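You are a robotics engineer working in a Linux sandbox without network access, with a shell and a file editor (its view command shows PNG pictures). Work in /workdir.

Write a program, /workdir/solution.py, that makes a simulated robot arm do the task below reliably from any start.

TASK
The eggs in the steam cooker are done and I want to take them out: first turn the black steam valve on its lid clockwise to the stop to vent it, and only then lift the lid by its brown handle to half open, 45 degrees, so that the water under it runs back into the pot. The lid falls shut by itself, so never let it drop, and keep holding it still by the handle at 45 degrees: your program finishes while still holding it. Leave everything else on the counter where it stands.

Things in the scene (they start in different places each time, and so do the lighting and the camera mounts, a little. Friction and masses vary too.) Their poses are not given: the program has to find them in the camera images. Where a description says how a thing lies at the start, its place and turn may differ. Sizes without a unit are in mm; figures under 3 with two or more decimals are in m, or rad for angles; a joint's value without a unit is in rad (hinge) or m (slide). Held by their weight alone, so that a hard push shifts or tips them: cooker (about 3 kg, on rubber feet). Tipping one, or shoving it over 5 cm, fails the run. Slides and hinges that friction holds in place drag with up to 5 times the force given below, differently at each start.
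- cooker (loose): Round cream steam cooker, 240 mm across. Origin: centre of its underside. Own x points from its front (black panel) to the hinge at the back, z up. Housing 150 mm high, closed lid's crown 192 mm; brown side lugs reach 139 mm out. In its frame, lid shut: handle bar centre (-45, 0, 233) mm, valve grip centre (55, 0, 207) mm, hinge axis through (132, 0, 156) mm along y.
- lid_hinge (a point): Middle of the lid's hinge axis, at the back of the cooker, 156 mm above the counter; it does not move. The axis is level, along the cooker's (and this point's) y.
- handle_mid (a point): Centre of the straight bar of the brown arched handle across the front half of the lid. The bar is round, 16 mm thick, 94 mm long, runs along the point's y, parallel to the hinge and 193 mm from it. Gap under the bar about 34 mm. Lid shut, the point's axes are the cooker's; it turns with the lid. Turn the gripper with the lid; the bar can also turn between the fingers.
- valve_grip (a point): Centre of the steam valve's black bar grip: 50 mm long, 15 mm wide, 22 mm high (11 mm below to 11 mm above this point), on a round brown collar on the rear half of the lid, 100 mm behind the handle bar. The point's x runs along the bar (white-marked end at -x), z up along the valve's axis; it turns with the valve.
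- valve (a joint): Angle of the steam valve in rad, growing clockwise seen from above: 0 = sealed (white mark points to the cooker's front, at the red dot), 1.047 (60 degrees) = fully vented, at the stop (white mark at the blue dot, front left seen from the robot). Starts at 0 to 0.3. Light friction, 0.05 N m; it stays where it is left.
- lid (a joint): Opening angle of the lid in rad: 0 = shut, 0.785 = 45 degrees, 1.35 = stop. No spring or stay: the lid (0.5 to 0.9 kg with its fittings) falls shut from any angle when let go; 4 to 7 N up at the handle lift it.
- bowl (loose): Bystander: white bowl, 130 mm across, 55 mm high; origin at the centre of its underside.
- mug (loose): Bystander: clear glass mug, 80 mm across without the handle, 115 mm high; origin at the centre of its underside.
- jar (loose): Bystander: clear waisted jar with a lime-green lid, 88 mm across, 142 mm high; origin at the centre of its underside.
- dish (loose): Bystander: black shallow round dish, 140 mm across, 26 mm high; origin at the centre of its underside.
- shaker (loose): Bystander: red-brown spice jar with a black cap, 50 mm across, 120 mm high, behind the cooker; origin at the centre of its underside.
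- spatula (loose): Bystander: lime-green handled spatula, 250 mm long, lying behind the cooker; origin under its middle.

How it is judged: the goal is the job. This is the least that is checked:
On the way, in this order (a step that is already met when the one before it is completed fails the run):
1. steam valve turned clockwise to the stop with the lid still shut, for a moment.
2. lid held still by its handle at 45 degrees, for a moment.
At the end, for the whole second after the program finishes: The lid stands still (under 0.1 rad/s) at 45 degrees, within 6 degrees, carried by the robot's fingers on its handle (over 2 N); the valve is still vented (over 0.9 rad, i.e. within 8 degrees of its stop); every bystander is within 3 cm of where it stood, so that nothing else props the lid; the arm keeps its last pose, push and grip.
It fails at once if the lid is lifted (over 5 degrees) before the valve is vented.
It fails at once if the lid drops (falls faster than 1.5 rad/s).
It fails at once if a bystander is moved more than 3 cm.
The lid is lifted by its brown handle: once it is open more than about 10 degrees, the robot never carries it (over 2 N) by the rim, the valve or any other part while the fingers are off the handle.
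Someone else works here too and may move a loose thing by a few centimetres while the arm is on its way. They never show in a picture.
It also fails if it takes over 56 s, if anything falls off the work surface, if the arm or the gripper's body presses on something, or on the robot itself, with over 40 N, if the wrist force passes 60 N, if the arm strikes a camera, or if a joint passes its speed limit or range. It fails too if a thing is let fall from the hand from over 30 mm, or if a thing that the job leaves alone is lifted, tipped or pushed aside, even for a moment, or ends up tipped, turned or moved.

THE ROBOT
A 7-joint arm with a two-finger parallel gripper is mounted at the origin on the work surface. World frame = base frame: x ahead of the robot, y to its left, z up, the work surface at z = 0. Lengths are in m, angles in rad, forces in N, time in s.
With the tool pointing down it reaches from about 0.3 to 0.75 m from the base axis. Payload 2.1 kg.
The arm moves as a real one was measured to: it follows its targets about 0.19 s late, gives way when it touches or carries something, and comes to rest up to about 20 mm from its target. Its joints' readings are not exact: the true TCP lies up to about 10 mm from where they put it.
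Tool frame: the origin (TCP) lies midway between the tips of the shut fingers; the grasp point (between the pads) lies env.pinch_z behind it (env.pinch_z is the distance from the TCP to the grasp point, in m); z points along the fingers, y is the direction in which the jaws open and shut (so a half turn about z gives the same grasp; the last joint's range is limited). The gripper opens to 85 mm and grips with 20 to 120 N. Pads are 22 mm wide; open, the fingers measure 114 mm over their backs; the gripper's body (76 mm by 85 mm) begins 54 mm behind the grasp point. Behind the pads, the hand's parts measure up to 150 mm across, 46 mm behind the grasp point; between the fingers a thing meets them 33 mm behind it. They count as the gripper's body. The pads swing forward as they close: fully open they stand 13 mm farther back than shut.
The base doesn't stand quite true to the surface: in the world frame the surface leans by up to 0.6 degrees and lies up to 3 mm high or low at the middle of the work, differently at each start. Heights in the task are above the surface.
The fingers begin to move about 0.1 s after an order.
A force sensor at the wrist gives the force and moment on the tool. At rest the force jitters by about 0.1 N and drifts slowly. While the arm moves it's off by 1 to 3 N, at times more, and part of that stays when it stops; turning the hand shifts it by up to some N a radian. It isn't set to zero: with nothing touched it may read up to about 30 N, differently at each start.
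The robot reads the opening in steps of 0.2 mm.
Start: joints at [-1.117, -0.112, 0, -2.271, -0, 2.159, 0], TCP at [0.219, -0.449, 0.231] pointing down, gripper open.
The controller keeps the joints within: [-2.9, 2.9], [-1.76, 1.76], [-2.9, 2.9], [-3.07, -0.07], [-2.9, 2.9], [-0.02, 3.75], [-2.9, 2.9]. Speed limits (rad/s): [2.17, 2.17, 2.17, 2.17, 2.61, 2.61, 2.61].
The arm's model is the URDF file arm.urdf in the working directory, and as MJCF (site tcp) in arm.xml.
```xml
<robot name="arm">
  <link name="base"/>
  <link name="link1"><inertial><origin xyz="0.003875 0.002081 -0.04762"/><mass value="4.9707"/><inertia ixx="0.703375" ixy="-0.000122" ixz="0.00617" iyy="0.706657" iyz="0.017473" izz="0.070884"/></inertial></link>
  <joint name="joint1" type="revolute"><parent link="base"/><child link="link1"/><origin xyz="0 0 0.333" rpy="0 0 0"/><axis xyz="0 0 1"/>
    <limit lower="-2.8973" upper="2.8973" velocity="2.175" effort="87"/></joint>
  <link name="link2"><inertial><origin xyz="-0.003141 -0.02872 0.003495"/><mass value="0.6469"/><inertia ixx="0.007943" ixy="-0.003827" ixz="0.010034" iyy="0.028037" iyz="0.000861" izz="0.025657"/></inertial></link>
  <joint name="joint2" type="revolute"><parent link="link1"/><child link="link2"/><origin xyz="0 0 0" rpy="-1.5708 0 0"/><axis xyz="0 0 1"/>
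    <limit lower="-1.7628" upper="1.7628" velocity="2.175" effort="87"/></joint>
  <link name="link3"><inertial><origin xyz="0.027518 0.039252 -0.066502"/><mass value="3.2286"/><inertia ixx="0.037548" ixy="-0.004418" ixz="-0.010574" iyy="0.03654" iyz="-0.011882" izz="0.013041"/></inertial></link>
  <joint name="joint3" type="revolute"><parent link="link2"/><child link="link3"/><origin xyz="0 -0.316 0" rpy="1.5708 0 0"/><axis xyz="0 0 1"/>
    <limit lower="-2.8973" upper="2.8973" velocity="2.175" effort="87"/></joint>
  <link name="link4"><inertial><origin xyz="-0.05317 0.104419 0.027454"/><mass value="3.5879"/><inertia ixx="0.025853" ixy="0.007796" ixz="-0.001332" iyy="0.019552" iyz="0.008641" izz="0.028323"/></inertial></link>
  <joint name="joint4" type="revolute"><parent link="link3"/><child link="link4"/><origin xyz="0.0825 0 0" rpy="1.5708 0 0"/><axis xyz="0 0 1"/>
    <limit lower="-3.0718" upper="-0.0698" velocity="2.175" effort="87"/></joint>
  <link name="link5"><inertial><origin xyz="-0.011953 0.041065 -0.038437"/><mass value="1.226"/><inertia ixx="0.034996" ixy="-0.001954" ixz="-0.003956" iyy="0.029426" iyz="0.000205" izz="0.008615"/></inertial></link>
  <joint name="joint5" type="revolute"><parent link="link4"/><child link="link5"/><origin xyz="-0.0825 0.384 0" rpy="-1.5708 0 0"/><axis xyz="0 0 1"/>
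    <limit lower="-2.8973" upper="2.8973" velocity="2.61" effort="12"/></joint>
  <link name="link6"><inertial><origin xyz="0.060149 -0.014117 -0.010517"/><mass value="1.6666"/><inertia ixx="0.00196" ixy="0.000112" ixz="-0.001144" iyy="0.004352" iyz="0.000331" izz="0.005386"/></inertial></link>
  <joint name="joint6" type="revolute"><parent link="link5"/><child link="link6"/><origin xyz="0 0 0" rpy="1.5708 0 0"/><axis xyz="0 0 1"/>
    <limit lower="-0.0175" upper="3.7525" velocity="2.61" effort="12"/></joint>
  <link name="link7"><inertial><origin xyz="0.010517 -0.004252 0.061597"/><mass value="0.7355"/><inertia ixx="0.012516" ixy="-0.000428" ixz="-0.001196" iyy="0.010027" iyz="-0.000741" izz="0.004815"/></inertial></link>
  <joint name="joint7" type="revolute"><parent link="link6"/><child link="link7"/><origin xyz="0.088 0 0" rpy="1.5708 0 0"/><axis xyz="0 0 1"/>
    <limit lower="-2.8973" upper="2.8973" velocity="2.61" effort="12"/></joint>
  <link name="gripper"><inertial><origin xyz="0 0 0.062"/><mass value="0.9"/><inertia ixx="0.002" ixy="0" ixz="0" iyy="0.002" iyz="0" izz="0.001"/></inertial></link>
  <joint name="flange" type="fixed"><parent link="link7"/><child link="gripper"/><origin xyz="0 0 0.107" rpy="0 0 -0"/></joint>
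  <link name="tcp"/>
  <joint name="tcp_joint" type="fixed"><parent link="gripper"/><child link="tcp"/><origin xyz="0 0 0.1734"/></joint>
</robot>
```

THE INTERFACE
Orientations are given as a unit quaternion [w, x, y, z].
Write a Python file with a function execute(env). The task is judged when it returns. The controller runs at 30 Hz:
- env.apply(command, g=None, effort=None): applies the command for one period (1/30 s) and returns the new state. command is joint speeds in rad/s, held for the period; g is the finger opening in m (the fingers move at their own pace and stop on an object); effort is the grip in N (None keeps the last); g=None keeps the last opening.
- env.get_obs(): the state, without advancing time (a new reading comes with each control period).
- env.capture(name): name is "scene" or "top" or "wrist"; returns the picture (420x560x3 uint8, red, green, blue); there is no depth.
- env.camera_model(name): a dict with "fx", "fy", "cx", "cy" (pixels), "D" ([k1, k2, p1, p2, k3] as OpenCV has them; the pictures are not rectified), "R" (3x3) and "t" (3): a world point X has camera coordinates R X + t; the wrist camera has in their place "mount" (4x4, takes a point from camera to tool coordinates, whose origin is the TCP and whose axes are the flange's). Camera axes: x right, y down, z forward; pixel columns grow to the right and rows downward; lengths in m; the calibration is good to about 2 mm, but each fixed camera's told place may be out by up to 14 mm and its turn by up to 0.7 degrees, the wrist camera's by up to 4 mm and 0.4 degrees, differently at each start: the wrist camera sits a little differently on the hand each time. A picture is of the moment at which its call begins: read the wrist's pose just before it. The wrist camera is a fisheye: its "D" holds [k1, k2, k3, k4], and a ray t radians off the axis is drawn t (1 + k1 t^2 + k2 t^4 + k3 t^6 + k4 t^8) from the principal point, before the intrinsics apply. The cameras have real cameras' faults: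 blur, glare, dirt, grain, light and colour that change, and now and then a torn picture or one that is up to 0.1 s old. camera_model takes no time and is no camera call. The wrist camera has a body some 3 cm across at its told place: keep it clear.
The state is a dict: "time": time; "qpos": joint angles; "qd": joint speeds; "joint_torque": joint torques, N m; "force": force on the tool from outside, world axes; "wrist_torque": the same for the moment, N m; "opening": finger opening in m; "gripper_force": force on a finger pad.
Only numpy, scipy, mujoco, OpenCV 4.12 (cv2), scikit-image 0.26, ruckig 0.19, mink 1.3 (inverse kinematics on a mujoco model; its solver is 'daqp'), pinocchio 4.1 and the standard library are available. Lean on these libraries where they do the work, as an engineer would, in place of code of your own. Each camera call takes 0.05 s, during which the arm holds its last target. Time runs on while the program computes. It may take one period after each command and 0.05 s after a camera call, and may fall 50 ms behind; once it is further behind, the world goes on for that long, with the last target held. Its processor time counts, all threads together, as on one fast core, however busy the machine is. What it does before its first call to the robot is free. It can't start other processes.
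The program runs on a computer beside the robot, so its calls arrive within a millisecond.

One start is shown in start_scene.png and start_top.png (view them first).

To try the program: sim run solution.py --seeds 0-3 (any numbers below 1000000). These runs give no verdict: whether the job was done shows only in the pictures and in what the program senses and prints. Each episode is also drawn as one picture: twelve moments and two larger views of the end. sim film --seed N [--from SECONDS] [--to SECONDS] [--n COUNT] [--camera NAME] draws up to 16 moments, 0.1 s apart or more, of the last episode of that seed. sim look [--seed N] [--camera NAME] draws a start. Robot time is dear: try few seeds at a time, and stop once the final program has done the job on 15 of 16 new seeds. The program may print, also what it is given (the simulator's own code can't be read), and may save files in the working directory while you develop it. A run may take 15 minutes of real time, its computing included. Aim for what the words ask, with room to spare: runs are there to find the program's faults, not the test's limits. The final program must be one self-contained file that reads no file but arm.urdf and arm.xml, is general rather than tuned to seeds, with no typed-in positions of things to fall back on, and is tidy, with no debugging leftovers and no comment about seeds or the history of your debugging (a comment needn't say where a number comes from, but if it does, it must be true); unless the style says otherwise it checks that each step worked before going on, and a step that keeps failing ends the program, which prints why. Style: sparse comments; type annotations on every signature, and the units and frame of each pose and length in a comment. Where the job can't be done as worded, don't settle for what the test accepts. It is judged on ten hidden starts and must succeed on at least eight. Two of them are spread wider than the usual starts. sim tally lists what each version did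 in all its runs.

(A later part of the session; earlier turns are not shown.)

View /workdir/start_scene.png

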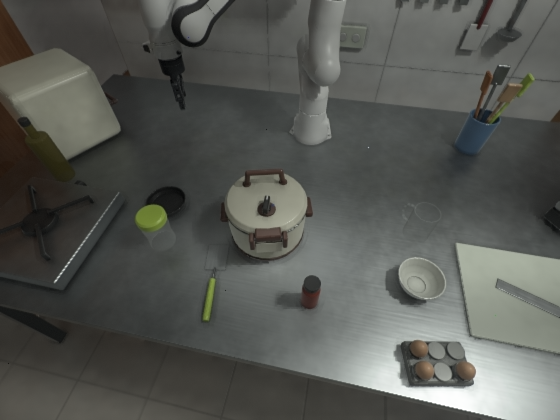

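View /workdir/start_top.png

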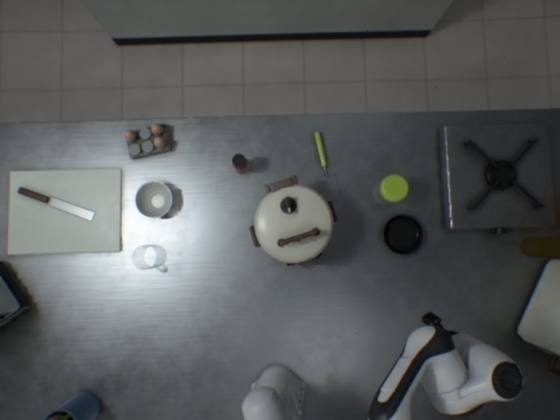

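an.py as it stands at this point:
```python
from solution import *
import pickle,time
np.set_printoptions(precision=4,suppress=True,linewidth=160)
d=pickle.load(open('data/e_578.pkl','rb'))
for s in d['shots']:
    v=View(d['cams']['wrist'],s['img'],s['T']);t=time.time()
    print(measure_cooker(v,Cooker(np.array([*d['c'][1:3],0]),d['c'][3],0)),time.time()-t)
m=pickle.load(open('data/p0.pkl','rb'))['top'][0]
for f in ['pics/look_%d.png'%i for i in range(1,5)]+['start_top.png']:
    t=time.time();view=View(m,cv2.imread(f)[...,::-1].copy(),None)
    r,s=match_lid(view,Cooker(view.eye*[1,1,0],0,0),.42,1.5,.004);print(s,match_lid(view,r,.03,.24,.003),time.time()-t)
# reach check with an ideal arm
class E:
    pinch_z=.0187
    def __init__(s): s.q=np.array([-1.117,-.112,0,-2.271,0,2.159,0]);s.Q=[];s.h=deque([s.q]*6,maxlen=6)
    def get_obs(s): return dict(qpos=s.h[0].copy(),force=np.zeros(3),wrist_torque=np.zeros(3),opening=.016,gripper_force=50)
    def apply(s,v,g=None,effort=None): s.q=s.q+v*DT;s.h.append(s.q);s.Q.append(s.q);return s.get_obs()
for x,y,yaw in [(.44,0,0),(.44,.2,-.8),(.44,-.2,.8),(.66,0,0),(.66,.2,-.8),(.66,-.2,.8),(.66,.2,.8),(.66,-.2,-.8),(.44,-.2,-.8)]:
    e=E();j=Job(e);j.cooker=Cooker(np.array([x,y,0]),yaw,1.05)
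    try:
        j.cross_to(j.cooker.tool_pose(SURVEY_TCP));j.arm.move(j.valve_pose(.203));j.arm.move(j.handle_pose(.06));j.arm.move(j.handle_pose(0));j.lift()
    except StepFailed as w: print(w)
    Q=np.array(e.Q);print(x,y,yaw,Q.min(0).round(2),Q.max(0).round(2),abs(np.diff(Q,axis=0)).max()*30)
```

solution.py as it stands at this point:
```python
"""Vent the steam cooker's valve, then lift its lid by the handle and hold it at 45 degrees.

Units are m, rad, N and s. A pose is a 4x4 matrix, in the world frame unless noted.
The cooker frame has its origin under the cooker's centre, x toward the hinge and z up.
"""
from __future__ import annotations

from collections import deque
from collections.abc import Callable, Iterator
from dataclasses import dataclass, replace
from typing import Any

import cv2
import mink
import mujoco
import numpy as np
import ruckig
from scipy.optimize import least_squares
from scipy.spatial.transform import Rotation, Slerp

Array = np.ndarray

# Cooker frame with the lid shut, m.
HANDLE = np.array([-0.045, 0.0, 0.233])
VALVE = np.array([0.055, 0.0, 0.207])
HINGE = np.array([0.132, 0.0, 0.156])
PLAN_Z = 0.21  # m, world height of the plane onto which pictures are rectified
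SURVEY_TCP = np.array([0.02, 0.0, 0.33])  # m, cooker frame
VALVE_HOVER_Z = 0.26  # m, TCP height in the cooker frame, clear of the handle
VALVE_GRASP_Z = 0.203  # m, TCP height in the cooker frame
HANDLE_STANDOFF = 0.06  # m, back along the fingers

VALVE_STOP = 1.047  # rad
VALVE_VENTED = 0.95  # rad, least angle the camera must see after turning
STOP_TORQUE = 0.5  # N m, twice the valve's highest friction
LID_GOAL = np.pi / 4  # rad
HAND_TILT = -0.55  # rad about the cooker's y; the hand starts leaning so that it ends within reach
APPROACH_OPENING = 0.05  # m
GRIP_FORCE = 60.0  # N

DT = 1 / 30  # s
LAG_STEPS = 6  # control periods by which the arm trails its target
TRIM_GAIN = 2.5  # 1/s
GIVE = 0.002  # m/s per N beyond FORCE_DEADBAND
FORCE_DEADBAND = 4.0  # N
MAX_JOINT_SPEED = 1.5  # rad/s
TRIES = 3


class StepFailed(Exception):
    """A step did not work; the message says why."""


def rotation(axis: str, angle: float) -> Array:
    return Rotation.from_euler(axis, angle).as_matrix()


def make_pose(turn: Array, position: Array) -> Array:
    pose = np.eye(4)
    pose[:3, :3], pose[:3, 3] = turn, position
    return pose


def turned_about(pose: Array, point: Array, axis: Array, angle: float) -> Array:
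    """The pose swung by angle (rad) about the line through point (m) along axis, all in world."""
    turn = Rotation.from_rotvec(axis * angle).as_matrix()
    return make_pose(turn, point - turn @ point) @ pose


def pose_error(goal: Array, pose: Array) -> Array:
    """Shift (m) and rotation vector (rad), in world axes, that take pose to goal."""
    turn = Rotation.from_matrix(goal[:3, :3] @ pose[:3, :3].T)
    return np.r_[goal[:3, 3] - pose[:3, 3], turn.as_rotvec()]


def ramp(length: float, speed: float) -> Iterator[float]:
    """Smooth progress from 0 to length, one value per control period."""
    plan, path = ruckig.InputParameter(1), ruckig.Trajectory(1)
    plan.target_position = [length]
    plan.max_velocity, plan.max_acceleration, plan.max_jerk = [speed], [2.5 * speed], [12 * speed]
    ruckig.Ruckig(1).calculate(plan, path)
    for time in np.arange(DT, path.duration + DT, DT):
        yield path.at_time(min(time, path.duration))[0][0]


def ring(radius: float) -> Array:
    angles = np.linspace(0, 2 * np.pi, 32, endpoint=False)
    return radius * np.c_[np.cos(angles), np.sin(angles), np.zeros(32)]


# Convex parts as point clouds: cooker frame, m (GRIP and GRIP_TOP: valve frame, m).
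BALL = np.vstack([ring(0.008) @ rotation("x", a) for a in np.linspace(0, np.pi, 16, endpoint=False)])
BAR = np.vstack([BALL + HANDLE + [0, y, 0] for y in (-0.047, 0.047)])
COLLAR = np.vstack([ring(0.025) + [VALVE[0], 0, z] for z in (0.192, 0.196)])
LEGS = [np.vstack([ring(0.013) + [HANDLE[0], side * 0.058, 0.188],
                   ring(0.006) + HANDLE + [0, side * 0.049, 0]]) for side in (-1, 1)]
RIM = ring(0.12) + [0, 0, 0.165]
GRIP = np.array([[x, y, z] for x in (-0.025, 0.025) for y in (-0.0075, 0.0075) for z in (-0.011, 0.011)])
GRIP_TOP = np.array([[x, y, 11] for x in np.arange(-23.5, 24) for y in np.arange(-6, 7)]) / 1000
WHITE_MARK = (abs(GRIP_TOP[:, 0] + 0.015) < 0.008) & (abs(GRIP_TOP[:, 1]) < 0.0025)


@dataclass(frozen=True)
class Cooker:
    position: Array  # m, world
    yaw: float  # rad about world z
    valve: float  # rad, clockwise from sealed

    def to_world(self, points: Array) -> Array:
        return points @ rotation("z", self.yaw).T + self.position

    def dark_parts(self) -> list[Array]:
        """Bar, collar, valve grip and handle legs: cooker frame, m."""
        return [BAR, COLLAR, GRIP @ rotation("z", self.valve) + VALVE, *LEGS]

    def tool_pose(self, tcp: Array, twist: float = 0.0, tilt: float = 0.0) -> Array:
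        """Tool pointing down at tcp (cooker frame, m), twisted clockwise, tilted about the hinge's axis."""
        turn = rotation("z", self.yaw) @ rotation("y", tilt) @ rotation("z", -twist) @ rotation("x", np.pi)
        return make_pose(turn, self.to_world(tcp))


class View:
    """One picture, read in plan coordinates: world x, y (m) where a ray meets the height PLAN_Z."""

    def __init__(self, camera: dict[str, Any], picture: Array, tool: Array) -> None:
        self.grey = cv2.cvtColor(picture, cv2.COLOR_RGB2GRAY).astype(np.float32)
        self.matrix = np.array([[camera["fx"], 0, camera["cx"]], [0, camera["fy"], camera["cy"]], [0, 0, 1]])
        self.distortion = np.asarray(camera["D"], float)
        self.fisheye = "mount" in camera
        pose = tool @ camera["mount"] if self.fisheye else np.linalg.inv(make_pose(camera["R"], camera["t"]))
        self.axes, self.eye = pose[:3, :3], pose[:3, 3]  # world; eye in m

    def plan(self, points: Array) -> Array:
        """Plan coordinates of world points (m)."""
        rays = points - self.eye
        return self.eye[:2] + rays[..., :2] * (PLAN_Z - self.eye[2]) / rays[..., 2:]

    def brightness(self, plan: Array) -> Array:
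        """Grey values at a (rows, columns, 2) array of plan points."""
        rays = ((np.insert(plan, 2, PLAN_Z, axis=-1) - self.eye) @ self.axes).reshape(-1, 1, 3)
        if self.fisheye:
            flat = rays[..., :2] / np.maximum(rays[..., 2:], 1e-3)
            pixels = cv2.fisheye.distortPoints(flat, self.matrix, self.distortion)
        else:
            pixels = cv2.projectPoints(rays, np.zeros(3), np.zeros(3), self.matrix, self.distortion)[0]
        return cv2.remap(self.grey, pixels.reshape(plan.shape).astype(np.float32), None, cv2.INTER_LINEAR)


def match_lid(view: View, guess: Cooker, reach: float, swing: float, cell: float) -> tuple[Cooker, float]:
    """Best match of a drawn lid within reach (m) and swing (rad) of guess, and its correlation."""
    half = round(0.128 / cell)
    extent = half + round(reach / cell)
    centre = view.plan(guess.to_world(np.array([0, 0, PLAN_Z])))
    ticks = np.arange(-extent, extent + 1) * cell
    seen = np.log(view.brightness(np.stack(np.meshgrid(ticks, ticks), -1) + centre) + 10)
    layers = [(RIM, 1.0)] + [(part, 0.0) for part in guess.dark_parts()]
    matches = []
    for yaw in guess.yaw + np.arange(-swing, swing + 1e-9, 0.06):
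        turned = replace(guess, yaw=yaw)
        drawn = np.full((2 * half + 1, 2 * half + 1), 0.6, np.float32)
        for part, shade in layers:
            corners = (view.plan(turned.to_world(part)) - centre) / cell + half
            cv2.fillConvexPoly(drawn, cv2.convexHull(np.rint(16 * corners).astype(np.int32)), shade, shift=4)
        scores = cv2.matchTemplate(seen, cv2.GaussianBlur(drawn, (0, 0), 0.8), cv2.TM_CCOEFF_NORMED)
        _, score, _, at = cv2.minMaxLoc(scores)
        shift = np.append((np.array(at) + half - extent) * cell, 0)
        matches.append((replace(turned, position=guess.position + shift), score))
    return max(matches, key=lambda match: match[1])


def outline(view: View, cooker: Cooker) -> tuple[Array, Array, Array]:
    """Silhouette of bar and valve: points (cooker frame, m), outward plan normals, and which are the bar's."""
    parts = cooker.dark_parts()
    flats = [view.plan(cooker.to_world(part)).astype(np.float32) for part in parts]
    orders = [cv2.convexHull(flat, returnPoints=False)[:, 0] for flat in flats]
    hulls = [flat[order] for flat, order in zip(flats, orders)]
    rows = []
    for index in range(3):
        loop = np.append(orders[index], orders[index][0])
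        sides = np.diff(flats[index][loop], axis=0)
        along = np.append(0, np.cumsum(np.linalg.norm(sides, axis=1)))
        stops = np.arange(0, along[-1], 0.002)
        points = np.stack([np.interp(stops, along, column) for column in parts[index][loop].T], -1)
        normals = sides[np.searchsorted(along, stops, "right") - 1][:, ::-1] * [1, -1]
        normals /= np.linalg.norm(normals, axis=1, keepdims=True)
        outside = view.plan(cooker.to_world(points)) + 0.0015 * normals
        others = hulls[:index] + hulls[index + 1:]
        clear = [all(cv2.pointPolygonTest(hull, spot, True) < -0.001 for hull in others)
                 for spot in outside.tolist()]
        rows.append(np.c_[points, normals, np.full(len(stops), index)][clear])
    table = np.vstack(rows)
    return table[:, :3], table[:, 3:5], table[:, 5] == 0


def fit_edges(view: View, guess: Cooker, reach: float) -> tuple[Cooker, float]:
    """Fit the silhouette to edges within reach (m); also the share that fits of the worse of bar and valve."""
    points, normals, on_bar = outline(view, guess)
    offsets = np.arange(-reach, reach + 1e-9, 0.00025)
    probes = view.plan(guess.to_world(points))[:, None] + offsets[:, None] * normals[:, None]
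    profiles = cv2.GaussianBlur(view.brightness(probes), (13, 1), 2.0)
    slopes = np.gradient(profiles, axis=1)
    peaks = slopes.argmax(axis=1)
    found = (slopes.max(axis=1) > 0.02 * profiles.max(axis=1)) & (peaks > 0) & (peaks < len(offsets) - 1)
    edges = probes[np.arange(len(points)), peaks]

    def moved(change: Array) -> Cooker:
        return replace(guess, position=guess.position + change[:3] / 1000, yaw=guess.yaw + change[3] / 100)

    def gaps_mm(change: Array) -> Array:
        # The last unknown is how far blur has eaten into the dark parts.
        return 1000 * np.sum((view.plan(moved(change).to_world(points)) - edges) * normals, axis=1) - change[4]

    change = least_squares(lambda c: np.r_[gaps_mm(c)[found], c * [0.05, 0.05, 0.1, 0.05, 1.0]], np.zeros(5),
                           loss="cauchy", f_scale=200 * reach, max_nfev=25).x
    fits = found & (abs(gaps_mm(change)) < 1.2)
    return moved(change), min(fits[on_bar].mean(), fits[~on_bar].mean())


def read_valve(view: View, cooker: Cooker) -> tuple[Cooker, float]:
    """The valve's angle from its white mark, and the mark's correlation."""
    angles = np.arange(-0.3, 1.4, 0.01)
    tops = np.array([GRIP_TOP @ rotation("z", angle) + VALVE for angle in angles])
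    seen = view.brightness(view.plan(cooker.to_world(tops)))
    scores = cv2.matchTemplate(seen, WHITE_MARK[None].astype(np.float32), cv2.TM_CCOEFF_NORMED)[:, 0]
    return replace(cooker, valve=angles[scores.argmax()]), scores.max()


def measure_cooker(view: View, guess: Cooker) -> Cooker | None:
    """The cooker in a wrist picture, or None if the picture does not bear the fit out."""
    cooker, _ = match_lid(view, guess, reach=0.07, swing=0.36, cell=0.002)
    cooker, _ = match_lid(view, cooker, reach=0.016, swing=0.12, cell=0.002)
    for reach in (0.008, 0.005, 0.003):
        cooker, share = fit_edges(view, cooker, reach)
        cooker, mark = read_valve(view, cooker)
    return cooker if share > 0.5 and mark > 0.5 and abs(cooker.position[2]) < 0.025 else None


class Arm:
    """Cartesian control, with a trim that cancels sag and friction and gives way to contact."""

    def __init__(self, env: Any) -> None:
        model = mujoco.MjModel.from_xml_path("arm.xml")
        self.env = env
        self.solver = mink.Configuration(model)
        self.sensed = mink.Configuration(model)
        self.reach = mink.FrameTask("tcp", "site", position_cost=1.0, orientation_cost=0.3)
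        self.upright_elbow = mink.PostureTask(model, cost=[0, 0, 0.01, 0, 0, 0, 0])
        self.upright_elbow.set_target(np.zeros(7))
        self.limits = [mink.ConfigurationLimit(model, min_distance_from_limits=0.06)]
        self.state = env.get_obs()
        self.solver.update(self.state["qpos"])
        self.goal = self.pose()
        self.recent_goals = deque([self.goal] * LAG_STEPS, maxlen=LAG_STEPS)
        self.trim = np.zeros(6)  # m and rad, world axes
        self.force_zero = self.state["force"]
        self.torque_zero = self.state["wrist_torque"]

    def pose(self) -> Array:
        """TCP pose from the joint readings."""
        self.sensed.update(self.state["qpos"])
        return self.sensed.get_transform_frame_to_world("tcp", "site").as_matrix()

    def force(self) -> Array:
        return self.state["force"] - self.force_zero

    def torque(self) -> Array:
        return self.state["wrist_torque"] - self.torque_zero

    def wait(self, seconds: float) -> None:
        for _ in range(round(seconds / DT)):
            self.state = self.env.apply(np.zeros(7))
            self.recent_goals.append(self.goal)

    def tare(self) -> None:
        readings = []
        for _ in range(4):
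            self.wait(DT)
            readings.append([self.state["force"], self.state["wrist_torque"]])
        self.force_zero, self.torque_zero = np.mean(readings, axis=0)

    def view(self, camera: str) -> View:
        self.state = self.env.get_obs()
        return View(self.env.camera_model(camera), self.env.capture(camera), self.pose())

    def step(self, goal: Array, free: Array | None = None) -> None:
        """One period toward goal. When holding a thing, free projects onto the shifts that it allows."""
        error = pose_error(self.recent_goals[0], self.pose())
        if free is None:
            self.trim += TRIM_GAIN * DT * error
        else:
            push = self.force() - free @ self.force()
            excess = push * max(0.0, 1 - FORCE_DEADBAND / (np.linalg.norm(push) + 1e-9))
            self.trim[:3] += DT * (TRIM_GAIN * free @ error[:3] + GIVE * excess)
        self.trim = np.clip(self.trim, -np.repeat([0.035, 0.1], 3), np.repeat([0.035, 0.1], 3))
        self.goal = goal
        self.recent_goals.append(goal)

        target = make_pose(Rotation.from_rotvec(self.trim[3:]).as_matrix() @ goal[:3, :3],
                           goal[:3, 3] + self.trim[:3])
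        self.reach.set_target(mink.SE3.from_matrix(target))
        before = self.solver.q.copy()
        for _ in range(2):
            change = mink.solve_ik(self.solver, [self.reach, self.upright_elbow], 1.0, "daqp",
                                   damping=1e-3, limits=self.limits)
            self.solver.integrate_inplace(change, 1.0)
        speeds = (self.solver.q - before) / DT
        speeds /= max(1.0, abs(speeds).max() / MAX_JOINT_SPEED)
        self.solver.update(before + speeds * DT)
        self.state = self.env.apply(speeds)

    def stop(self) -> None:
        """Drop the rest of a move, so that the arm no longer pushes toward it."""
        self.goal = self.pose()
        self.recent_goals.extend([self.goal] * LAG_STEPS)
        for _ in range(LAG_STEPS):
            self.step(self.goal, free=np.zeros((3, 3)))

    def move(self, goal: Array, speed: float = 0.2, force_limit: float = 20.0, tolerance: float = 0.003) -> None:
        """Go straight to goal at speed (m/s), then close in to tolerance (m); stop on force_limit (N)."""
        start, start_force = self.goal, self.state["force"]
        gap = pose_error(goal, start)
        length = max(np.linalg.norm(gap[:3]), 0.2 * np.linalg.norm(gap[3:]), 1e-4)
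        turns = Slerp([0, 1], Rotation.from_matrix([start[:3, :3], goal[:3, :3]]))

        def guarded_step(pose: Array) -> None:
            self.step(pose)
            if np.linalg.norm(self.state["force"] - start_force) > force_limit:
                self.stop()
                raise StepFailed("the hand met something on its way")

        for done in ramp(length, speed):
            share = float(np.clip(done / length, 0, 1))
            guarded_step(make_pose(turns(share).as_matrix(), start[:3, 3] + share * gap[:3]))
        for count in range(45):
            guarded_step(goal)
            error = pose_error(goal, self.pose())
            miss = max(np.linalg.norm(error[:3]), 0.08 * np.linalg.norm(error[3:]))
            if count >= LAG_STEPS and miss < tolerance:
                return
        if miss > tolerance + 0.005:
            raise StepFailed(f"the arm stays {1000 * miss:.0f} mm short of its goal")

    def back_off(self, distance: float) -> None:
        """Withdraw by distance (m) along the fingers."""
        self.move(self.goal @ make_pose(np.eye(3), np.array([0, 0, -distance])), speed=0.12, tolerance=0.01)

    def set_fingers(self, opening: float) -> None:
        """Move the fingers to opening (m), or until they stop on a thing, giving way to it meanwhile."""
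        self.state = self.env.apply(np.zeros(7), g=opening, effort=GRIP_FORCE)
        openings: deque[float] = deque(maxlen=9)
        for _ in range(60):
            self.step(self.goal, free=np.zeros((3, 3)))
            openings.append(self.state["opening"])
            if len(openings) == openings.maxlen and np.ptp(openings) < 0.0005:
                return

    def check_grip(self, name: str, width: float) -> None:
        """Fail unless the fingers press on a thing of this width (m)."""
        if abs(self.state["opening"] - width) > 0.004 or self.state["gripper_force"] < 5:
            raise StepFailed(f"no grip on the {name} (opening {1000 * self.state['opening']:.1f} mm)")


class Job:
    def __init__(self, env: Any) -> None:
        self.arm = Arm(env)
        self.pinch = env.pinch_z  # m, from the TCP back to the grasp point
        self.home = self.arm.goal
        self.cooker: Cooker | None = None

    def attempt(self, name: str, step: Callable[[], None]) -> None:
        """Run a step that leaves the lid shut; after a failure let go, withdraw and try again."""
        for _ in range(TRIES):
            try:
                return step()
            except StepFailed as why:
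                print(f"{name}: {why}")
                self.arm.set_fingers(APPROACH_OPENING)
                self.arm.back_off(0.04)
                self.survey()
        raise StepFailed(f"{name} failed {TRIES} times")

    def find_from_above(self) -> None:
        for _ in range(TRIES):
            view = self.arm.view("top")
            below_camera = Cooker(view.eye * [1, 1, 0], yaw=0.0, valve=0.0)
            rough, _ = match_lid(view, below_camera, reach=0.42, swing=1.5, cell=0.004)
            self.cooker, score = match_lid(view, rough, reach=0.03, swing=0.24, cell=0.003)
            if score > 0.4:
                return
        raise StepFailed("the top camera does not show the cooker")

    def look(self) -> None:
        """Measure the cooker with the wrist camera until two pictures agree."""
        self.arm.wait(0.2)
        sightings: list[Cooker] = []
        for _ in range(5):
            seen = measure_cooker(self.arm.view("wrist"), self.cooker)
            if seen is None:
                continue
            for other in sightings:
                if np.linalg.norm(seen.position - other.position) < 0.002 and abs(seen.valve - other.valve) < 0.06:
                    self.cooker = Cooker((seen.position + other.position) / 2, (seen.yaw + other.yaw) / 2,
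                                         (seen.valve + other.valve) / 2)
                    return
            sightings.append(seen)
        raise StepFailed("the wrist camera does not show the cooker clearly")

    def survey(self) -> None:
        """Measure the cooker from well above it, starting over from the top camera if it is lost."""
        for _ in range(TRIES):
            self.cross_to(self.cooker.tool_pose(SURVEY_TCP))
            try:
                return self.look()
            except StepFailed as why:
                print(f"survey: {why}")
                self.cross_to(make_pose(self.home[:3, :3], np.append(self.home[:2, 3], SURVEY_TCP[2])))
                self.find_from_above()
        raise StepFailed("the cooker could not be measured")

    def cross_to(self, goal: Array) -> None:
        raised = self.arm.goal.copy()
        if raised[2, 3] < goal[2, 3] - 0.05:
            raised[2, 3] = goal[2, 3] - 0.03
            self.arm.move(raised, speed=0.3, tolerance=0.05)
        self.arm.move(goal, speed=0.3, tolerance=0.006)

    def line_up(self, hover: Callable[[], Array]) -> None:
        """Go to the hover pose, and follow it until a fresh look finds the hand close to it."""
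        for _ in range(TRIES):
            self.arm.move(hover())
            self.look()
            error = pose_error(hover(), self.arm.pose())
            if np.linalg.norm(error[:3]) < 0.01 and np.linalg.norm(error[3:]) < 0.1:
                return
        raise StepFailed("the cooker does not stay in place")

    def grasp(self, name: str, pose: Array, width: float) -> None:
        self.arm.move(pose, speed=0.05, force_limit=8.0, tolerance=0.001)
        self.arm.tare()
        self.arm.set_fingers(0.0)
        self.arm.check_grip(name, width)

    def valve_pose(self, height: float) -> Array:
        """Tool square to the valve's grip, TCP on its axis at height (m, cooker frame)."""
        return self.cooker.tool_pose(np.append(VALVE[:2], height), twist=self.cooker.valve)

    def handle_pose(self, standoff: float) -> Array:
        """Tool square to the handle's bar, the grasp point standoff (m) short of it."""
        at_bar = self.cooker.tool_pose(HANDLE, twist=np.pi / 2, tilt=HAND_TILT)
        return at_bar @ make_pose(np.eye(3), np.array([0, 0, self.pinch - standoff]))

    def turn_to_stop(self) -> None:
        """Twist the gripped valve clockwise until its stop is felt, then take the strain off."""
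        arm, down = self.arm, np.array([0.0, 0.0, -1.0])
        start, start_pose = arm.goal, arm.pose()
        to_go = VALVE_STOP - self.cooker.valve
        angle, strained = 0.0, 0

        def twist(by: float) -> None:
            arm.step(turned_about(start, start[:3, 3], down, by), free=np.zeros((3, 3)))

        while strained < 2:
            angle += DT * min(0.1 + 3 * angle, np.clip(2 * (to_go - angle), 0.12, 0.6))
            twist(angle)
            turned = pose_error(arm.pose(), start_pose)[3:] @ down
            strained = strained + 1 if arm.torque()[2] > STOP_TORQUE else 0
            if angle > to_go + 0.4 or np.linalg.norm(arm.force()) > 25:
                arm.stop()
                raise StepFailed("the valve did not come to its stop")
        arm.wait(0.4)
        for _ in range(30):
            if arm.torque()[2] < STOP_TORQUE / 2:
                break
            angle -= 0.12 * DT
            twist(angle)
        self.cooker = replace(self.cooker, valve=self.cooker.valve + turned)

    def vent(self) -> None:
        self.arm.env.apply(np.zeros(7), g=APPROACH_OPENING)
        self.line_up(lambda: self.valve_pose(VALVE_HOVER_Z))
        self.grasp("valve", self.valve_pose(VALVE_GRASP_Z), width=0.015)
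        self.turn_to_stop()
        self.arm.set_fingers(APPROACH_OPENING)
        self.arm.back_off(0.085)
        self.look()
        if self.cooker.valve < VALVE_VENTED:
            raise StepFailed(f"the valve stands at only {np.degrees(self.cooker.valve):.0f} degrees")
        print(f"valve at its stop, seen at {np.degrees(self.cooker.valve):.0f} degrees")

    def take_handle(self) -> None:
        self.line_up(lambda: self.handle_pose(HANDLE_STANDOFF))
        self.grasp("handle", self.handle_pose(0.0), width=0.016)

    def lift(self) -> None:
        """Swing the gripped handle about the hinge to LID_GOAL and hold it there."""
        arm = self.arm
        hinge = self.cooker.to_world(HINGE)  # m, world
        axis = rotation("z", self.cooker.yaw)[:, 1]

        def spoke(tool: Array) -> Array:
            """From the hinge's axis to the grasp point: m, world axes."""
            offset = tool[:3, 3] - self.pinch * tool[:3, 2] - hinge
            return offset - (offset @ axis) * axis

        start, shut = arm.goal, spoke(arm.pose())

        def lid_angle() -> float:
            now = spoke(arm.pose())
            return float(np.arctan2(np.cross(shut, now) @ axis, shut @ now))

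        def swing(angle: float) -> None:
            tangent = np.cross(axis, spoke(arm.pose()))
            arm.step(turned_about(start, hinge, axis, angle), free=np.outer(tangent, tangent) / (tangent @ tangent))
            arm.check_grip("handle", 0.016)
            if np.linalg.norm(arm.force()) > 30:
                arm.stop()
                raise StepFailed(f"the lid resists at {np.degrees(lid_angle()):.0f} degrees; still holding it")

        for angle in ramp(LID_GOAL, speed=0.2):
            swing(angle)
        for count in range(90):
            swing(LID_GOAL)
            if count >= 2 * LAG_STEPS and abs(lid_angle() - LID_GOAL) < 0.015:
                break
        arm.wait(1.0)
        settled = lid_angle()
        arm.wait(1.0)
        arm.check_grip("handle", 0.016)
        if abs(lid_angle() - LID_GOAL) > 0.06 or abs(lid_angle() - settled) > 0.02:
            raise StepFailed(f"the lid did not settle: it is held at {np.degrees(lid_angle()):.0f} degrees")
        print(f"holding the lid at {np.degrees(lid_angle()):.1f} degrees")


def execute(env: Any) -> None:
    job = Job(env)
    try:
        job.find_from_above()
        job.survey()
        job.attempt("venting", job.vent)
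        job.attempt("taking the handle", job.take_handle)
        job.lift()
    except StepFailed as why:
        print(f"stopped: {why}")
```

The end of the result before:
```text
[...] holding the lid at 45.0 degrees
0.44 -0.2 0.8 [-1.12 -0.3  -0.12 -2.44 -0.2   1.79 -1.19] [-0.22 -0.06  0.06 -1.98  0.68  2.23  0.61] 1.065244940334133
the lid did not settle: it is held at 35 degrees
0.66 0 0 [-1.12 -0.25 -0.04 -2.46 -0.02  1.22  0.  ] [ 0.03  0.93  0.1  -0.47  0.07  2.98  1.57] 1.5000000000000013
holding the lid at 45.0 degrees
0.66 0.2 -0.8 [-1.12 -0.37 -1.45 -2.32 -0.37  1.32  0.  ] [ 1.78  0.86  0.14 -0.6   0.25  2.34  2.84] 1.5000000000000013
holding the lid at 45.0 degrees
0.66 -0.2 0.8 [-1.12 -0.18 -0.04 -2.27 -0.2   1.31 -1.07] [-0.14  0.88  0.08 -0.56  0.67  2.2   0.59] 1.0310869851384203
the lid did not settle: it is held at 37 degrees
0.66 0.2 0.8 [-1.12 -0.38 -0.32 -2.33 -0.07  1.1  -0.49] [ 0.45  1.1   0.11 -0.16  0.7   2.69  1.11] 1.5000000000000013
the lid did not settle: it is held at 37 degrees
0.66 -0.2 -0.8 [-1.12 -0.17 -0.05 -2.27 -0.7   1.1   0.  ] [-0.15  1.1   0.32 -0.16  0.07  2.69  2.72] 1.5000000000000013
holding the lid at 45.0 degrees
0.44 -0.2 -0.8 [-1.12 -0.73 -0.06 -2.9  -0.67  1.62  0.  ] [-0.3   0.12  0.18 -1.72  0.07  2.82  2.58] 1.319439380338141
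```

```bash
cd /workdir; python - <<'E'
s=open('solution.py').read()
s=s.replace('''HAND_TILT = -0.55  # rad about the cooker's y; the hand starts leaning so that it ends within reach
APPROACH_OPENING = 0.05  # m''','''APPROACH_OPENING = 0.044  # m''')
s=s.replace('''    def handle_pose(self, standoff: float) -> Array:
        """Tool square to the handle's bar, the grasp point standoff (m) short of it."""
        at_bar = self.cooker.tool_pose(HANDLE, twist=np.pi / 2, tilt=HAND_TILT)
''','''    def handle_pose(self, twist: float, tilt: float, standoff: float) -> Array:
        """Tool at twist and tilt (rad), the grasp point standoff (m) short of the handle's bar."""
        at_bar = self.cooker.tool_pose(HANDLE, twist, tilt)
''')
s=s.replace('''        self.line_up(lambda: self.handle_pose(HANDLE_STANDOFF))
        self.grasp("handle", self.handle_pose(0.0), width=0.016)
''','''        x, y, _ = self.cooker.position
        twist = np.pi / 2 if np.arctan2(y, x) - self.cooker.yaw < 0.8 else -np.pi / 2  # within joint 7's range
        # The hand turns with the lid: the farther the cooker, the more it must start leaning to end within reach.
        tilt = np.interp(np.hypot(x, y), [0.45, 0.63], [-0.4, -0.8])
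        self.line_up(lambda: self.handle_pose(twist, tilt, HANDLE_STANDOFF))
        self.grasp("handle", self.handle_pose(twist, tilt, 0.0), width=0.016)
''')
s=s.replace("0.2 * np.linalg.norm(gap[3:])","0.22 * np.linalg.norm(gap[3:])")
open('solution.py','w').write(s)
s=open('an.py').read()
s=s.replace("j.arm.move(j.handle_pose(.06));j.arm.move(j.handle_pose(0));","j.look=lambda:None;j.take_handle();").replace("for s in d['shots']","for s in []").replace("['pics/look_%d.png'%i for i in range(1,5)]+['start_top.png']","[]").replace("(.44,0,0),","(.44,0,0),(.5,0,0),(.58,0,0),(.62,0,0),")
open('reach.py','w').write(s)
E
python reach.py; cat solution.py devtail.py > dev.py; sim run dev.py --seeds 4
```

```text
holding the lid at 45.0 degrees
0.44 0 0 [-1.12 -0.88  0.   -2.96 -0.    1.46 -0.07] [ 0.    0.14  0.13 -1.7   0.07  2.7   1.57] 1.1091146498417848
holding the lid at 45.0 degrees
0.5 0 0 [-1.12 -0.69 -0.   -2.89 -0.    1.53 -0.04] [ 0.    0.24  0.12 -1.57  0.08  2.93  1.57] 1.0090744537402552
holding the lid at 45.0 degrees
0.58 0 0 [-1.12 -0.43 -0.02 -2.83 -0.01  1.68 -0.01] [ 0.02  0.35  0.11 -1.42  0.14  3.26  1.57] 1.1938899979798956
holding the lid at 45.0 degrees
0.62 0 0 [-1.12 -0.28 -0.11 -2.78 -0.01  1.75 -0.  ] [ 0.14  0.43  0.11 -1.35  0.26  3.41  1.58] 1.3012968806632697
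holding the lid at 45.0 degrees
0.44 0.2 -0.8 [-1.12 -0.63 -0.04 -2.51 -0.6   1.73 -0.65] [ 0.79 -0.03  0.2  -1.95  0.26  2.23  2.17] 0.8566901240879887
holding the lid at 45.0 degrees
0.44 -0.2 0.8 [-1.12 -0.3  -0.11 -2.44 -0.26  1.73 -1.19] [-0.19 -0.03  0.06 -1.95  0.6   2.23  0.65] 0.9684606786817151
holding the lid at 45.0 degrees
0.66 0 0 [-1.12 -0.25 -0.14 -2.67 -0.05  1.69  0.  ] [ 0.17  0.57  0.1  -1.12  0.32  3.42  1.62] 1.4398539385270048
holding the lid at 45.0 degrees
0.66 0.2 -0.8 [-1.12 -0.37 -0.04 -2.32 -0.98  1.66 -0.55] [ 0.65  0.67  0.14 -1.11  0.05  2.16  2.07] 1.0948230078842691
holding the lid at 45.0 degrees
0.66 -0.2 0.8 [-1.12 -0.18 -0.03 -2.27 -0.03  1.68 -1.07] [-0.2   0.58  0.08 -1.11  0.98  2.16  0.55] 1.004831913237867
holding the lid at 45.0 degrees
0.66 0.2 0.8 [-1.12 -0.38 -0.04 -2.33 -0.02  1.6  -0.49] [ 0.35  0.7   0.11 -0.89  1.36  2.74  1.1 ] 1.5000000000000013
the arm stays 8 mm short of its goal
0.66 -0.2 -0.8 [-1.81 -0.62 -0.11 -2.44 -0.88  1.67  0.  ] [-0.11  0.67  1.6  -1.15  0.02  3.01  2.84] 1.5000000000000013
holding the lid at 45.0 degrees
0.44 -0.2 -0.8 [-1.12 -0.69 -0.05 -2.83 -0.51  1.53  0.  ] [-0.31  0.19  0.14 -1.64  0.09  2.74  2.44] 1.1882668811217845
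seed 4: ran (35.03 s, 0.23 s of it while the program computed)
  peaks (forces smoothed over 0.04 s; joint_speed as a share of its limit): {'wrist_N': 12.47, 'joint_speed': 0.69}
  printed:
      [  0.0] find_from_above [576.6   1.1   0. ] yaw -0.600 valve 0.00
      [  5.0] look [588.8 -14.5   0.8] yaw -0.547 valve 0.15
      [  7.8] look [586.2 -14.3  -0.6] yaw -0.546 valve 0.15
      [ 11.7] grasp F [-1.4  0.1  0.3] Tz -0.10 op 13.6 gf 61 err [-1.4 -0.5  0.  -1.   5.   0.2] valve 0.15
      [ 16.0] turn_to_stop F [-4.3 -0.5  0.3] Tz 0.22 op 13.6 gf 61 err [-0.4 -0.   0.  -4.1  2.4 11.8] valve 1.06
      [ 18.5] look [588.  -14.3   0.2] yaw -0.550 valve 1.02
    valve at its stop, seen at 58 degrees
      [ 21.4] look [589.5  -4.5  -0.1] yaw -0.517 valve 1.16
      [ 25.5] grasp F [ 2.8  0.4 -2.1] Tz 0.32 op 14.4 gf 58 err [-0.6 -2.6 -0.2 -5.1  1.9 -3.4] valve 1.16
    holding the lid at 45.5 degrees
      [ 33.6] lift F [-4.1 -2.8 -0.9] Tz 0.09 op 14.4 gf 59 err [ 3.3 10.3  1.9  9.5 -6.7 26.9] valve 1.16
    data/r_8279.pkl
seed 4 drawn, picture: /workdir/pics/film_3_4.png
1 run
```

View /workdir/pics/film_3_4.png

```bash
cd /workdir; cat > plot.py <<'E'
from solution import *
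import pickle,sys
d=pickle.load(open(sys.argv[1],'rb'));L=[l[1] for l in d['log']];t=np.array([o['time'] for o in L])
m=mujoco.MjModel.from_xml_path('arm.xml');c=mink.Configuration(m)
def fk(q): c.update(q);return c.get_transform_frame_to_world('tcp','site').as_matrix()
T=np.array([fk(o['qpos']) for o in L]);F=np.array([o['force'] for o in L]);M=np.array([o['wrist_torque'] for o in L])
V=np.array([l[0] for l in d['log']]);qd=np.array([o['qd'] for o in L])
rows=[('F 10N',(F-F[150])/15),('M 1Nm',(M-M[150])/1.5),('v',np.gradient(T[:,:3,3],t,axis=0)/.08),('cmd',V/1.5),('qd',qd/1.5)]
W=np.full((220*len(rows),1700,3),255,np.uint8);X=t*1700/t[-1]
cols=[(0,0,255),(0,160,0),(255,0,0),(0,160,200),(200,0,200),(200,160,0),(0,0,0)]
for i,(n,Y) in enumerate(rows):
    cv2.line(W,(0,110+220*i),(1700,110+220*i),(180,)*3);cv2.putText(W,n,(0,20+220*i),0,.5,(0,0,0))
    for j in range(Y.shape[1]):cv2.polylines(W,[np.c_[X,110+220*i-108*np.clip(Y[:,j],-1,1)].astype(np.int32)],False,cols[j])
for n,a,b,_ in d['ev']:
    x=int(b*1700/t[-1]);cv2.line(W,(x,0),(x,1100),(210,)*3);cv2.putText(W,f'{n[:5]} {b:.1f}',(x-60,1040+int(b*7)%50),0,.4,(0,0,0))
cv2.imwrite('m.png',W)
o=[s[2][...,::-1] for s in d['shots']]
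o=[cv2.resize(i[60:340,140:420],None,fx=2,fy=2,interpolation=cv2.INTER_CUBIC) for i in o[1:-3:2]+o[-3:]]
o+=[o[0]*0]*(-len(o)%3);cv2.imwrite('m2.png',np.vstack([np.hstack(o[i:i+3]) for i in range(0,len(o),3)]))
E
python plot.py data/r_8279.pkl
```

View /workdir/m.png

View /workdir/m2.png

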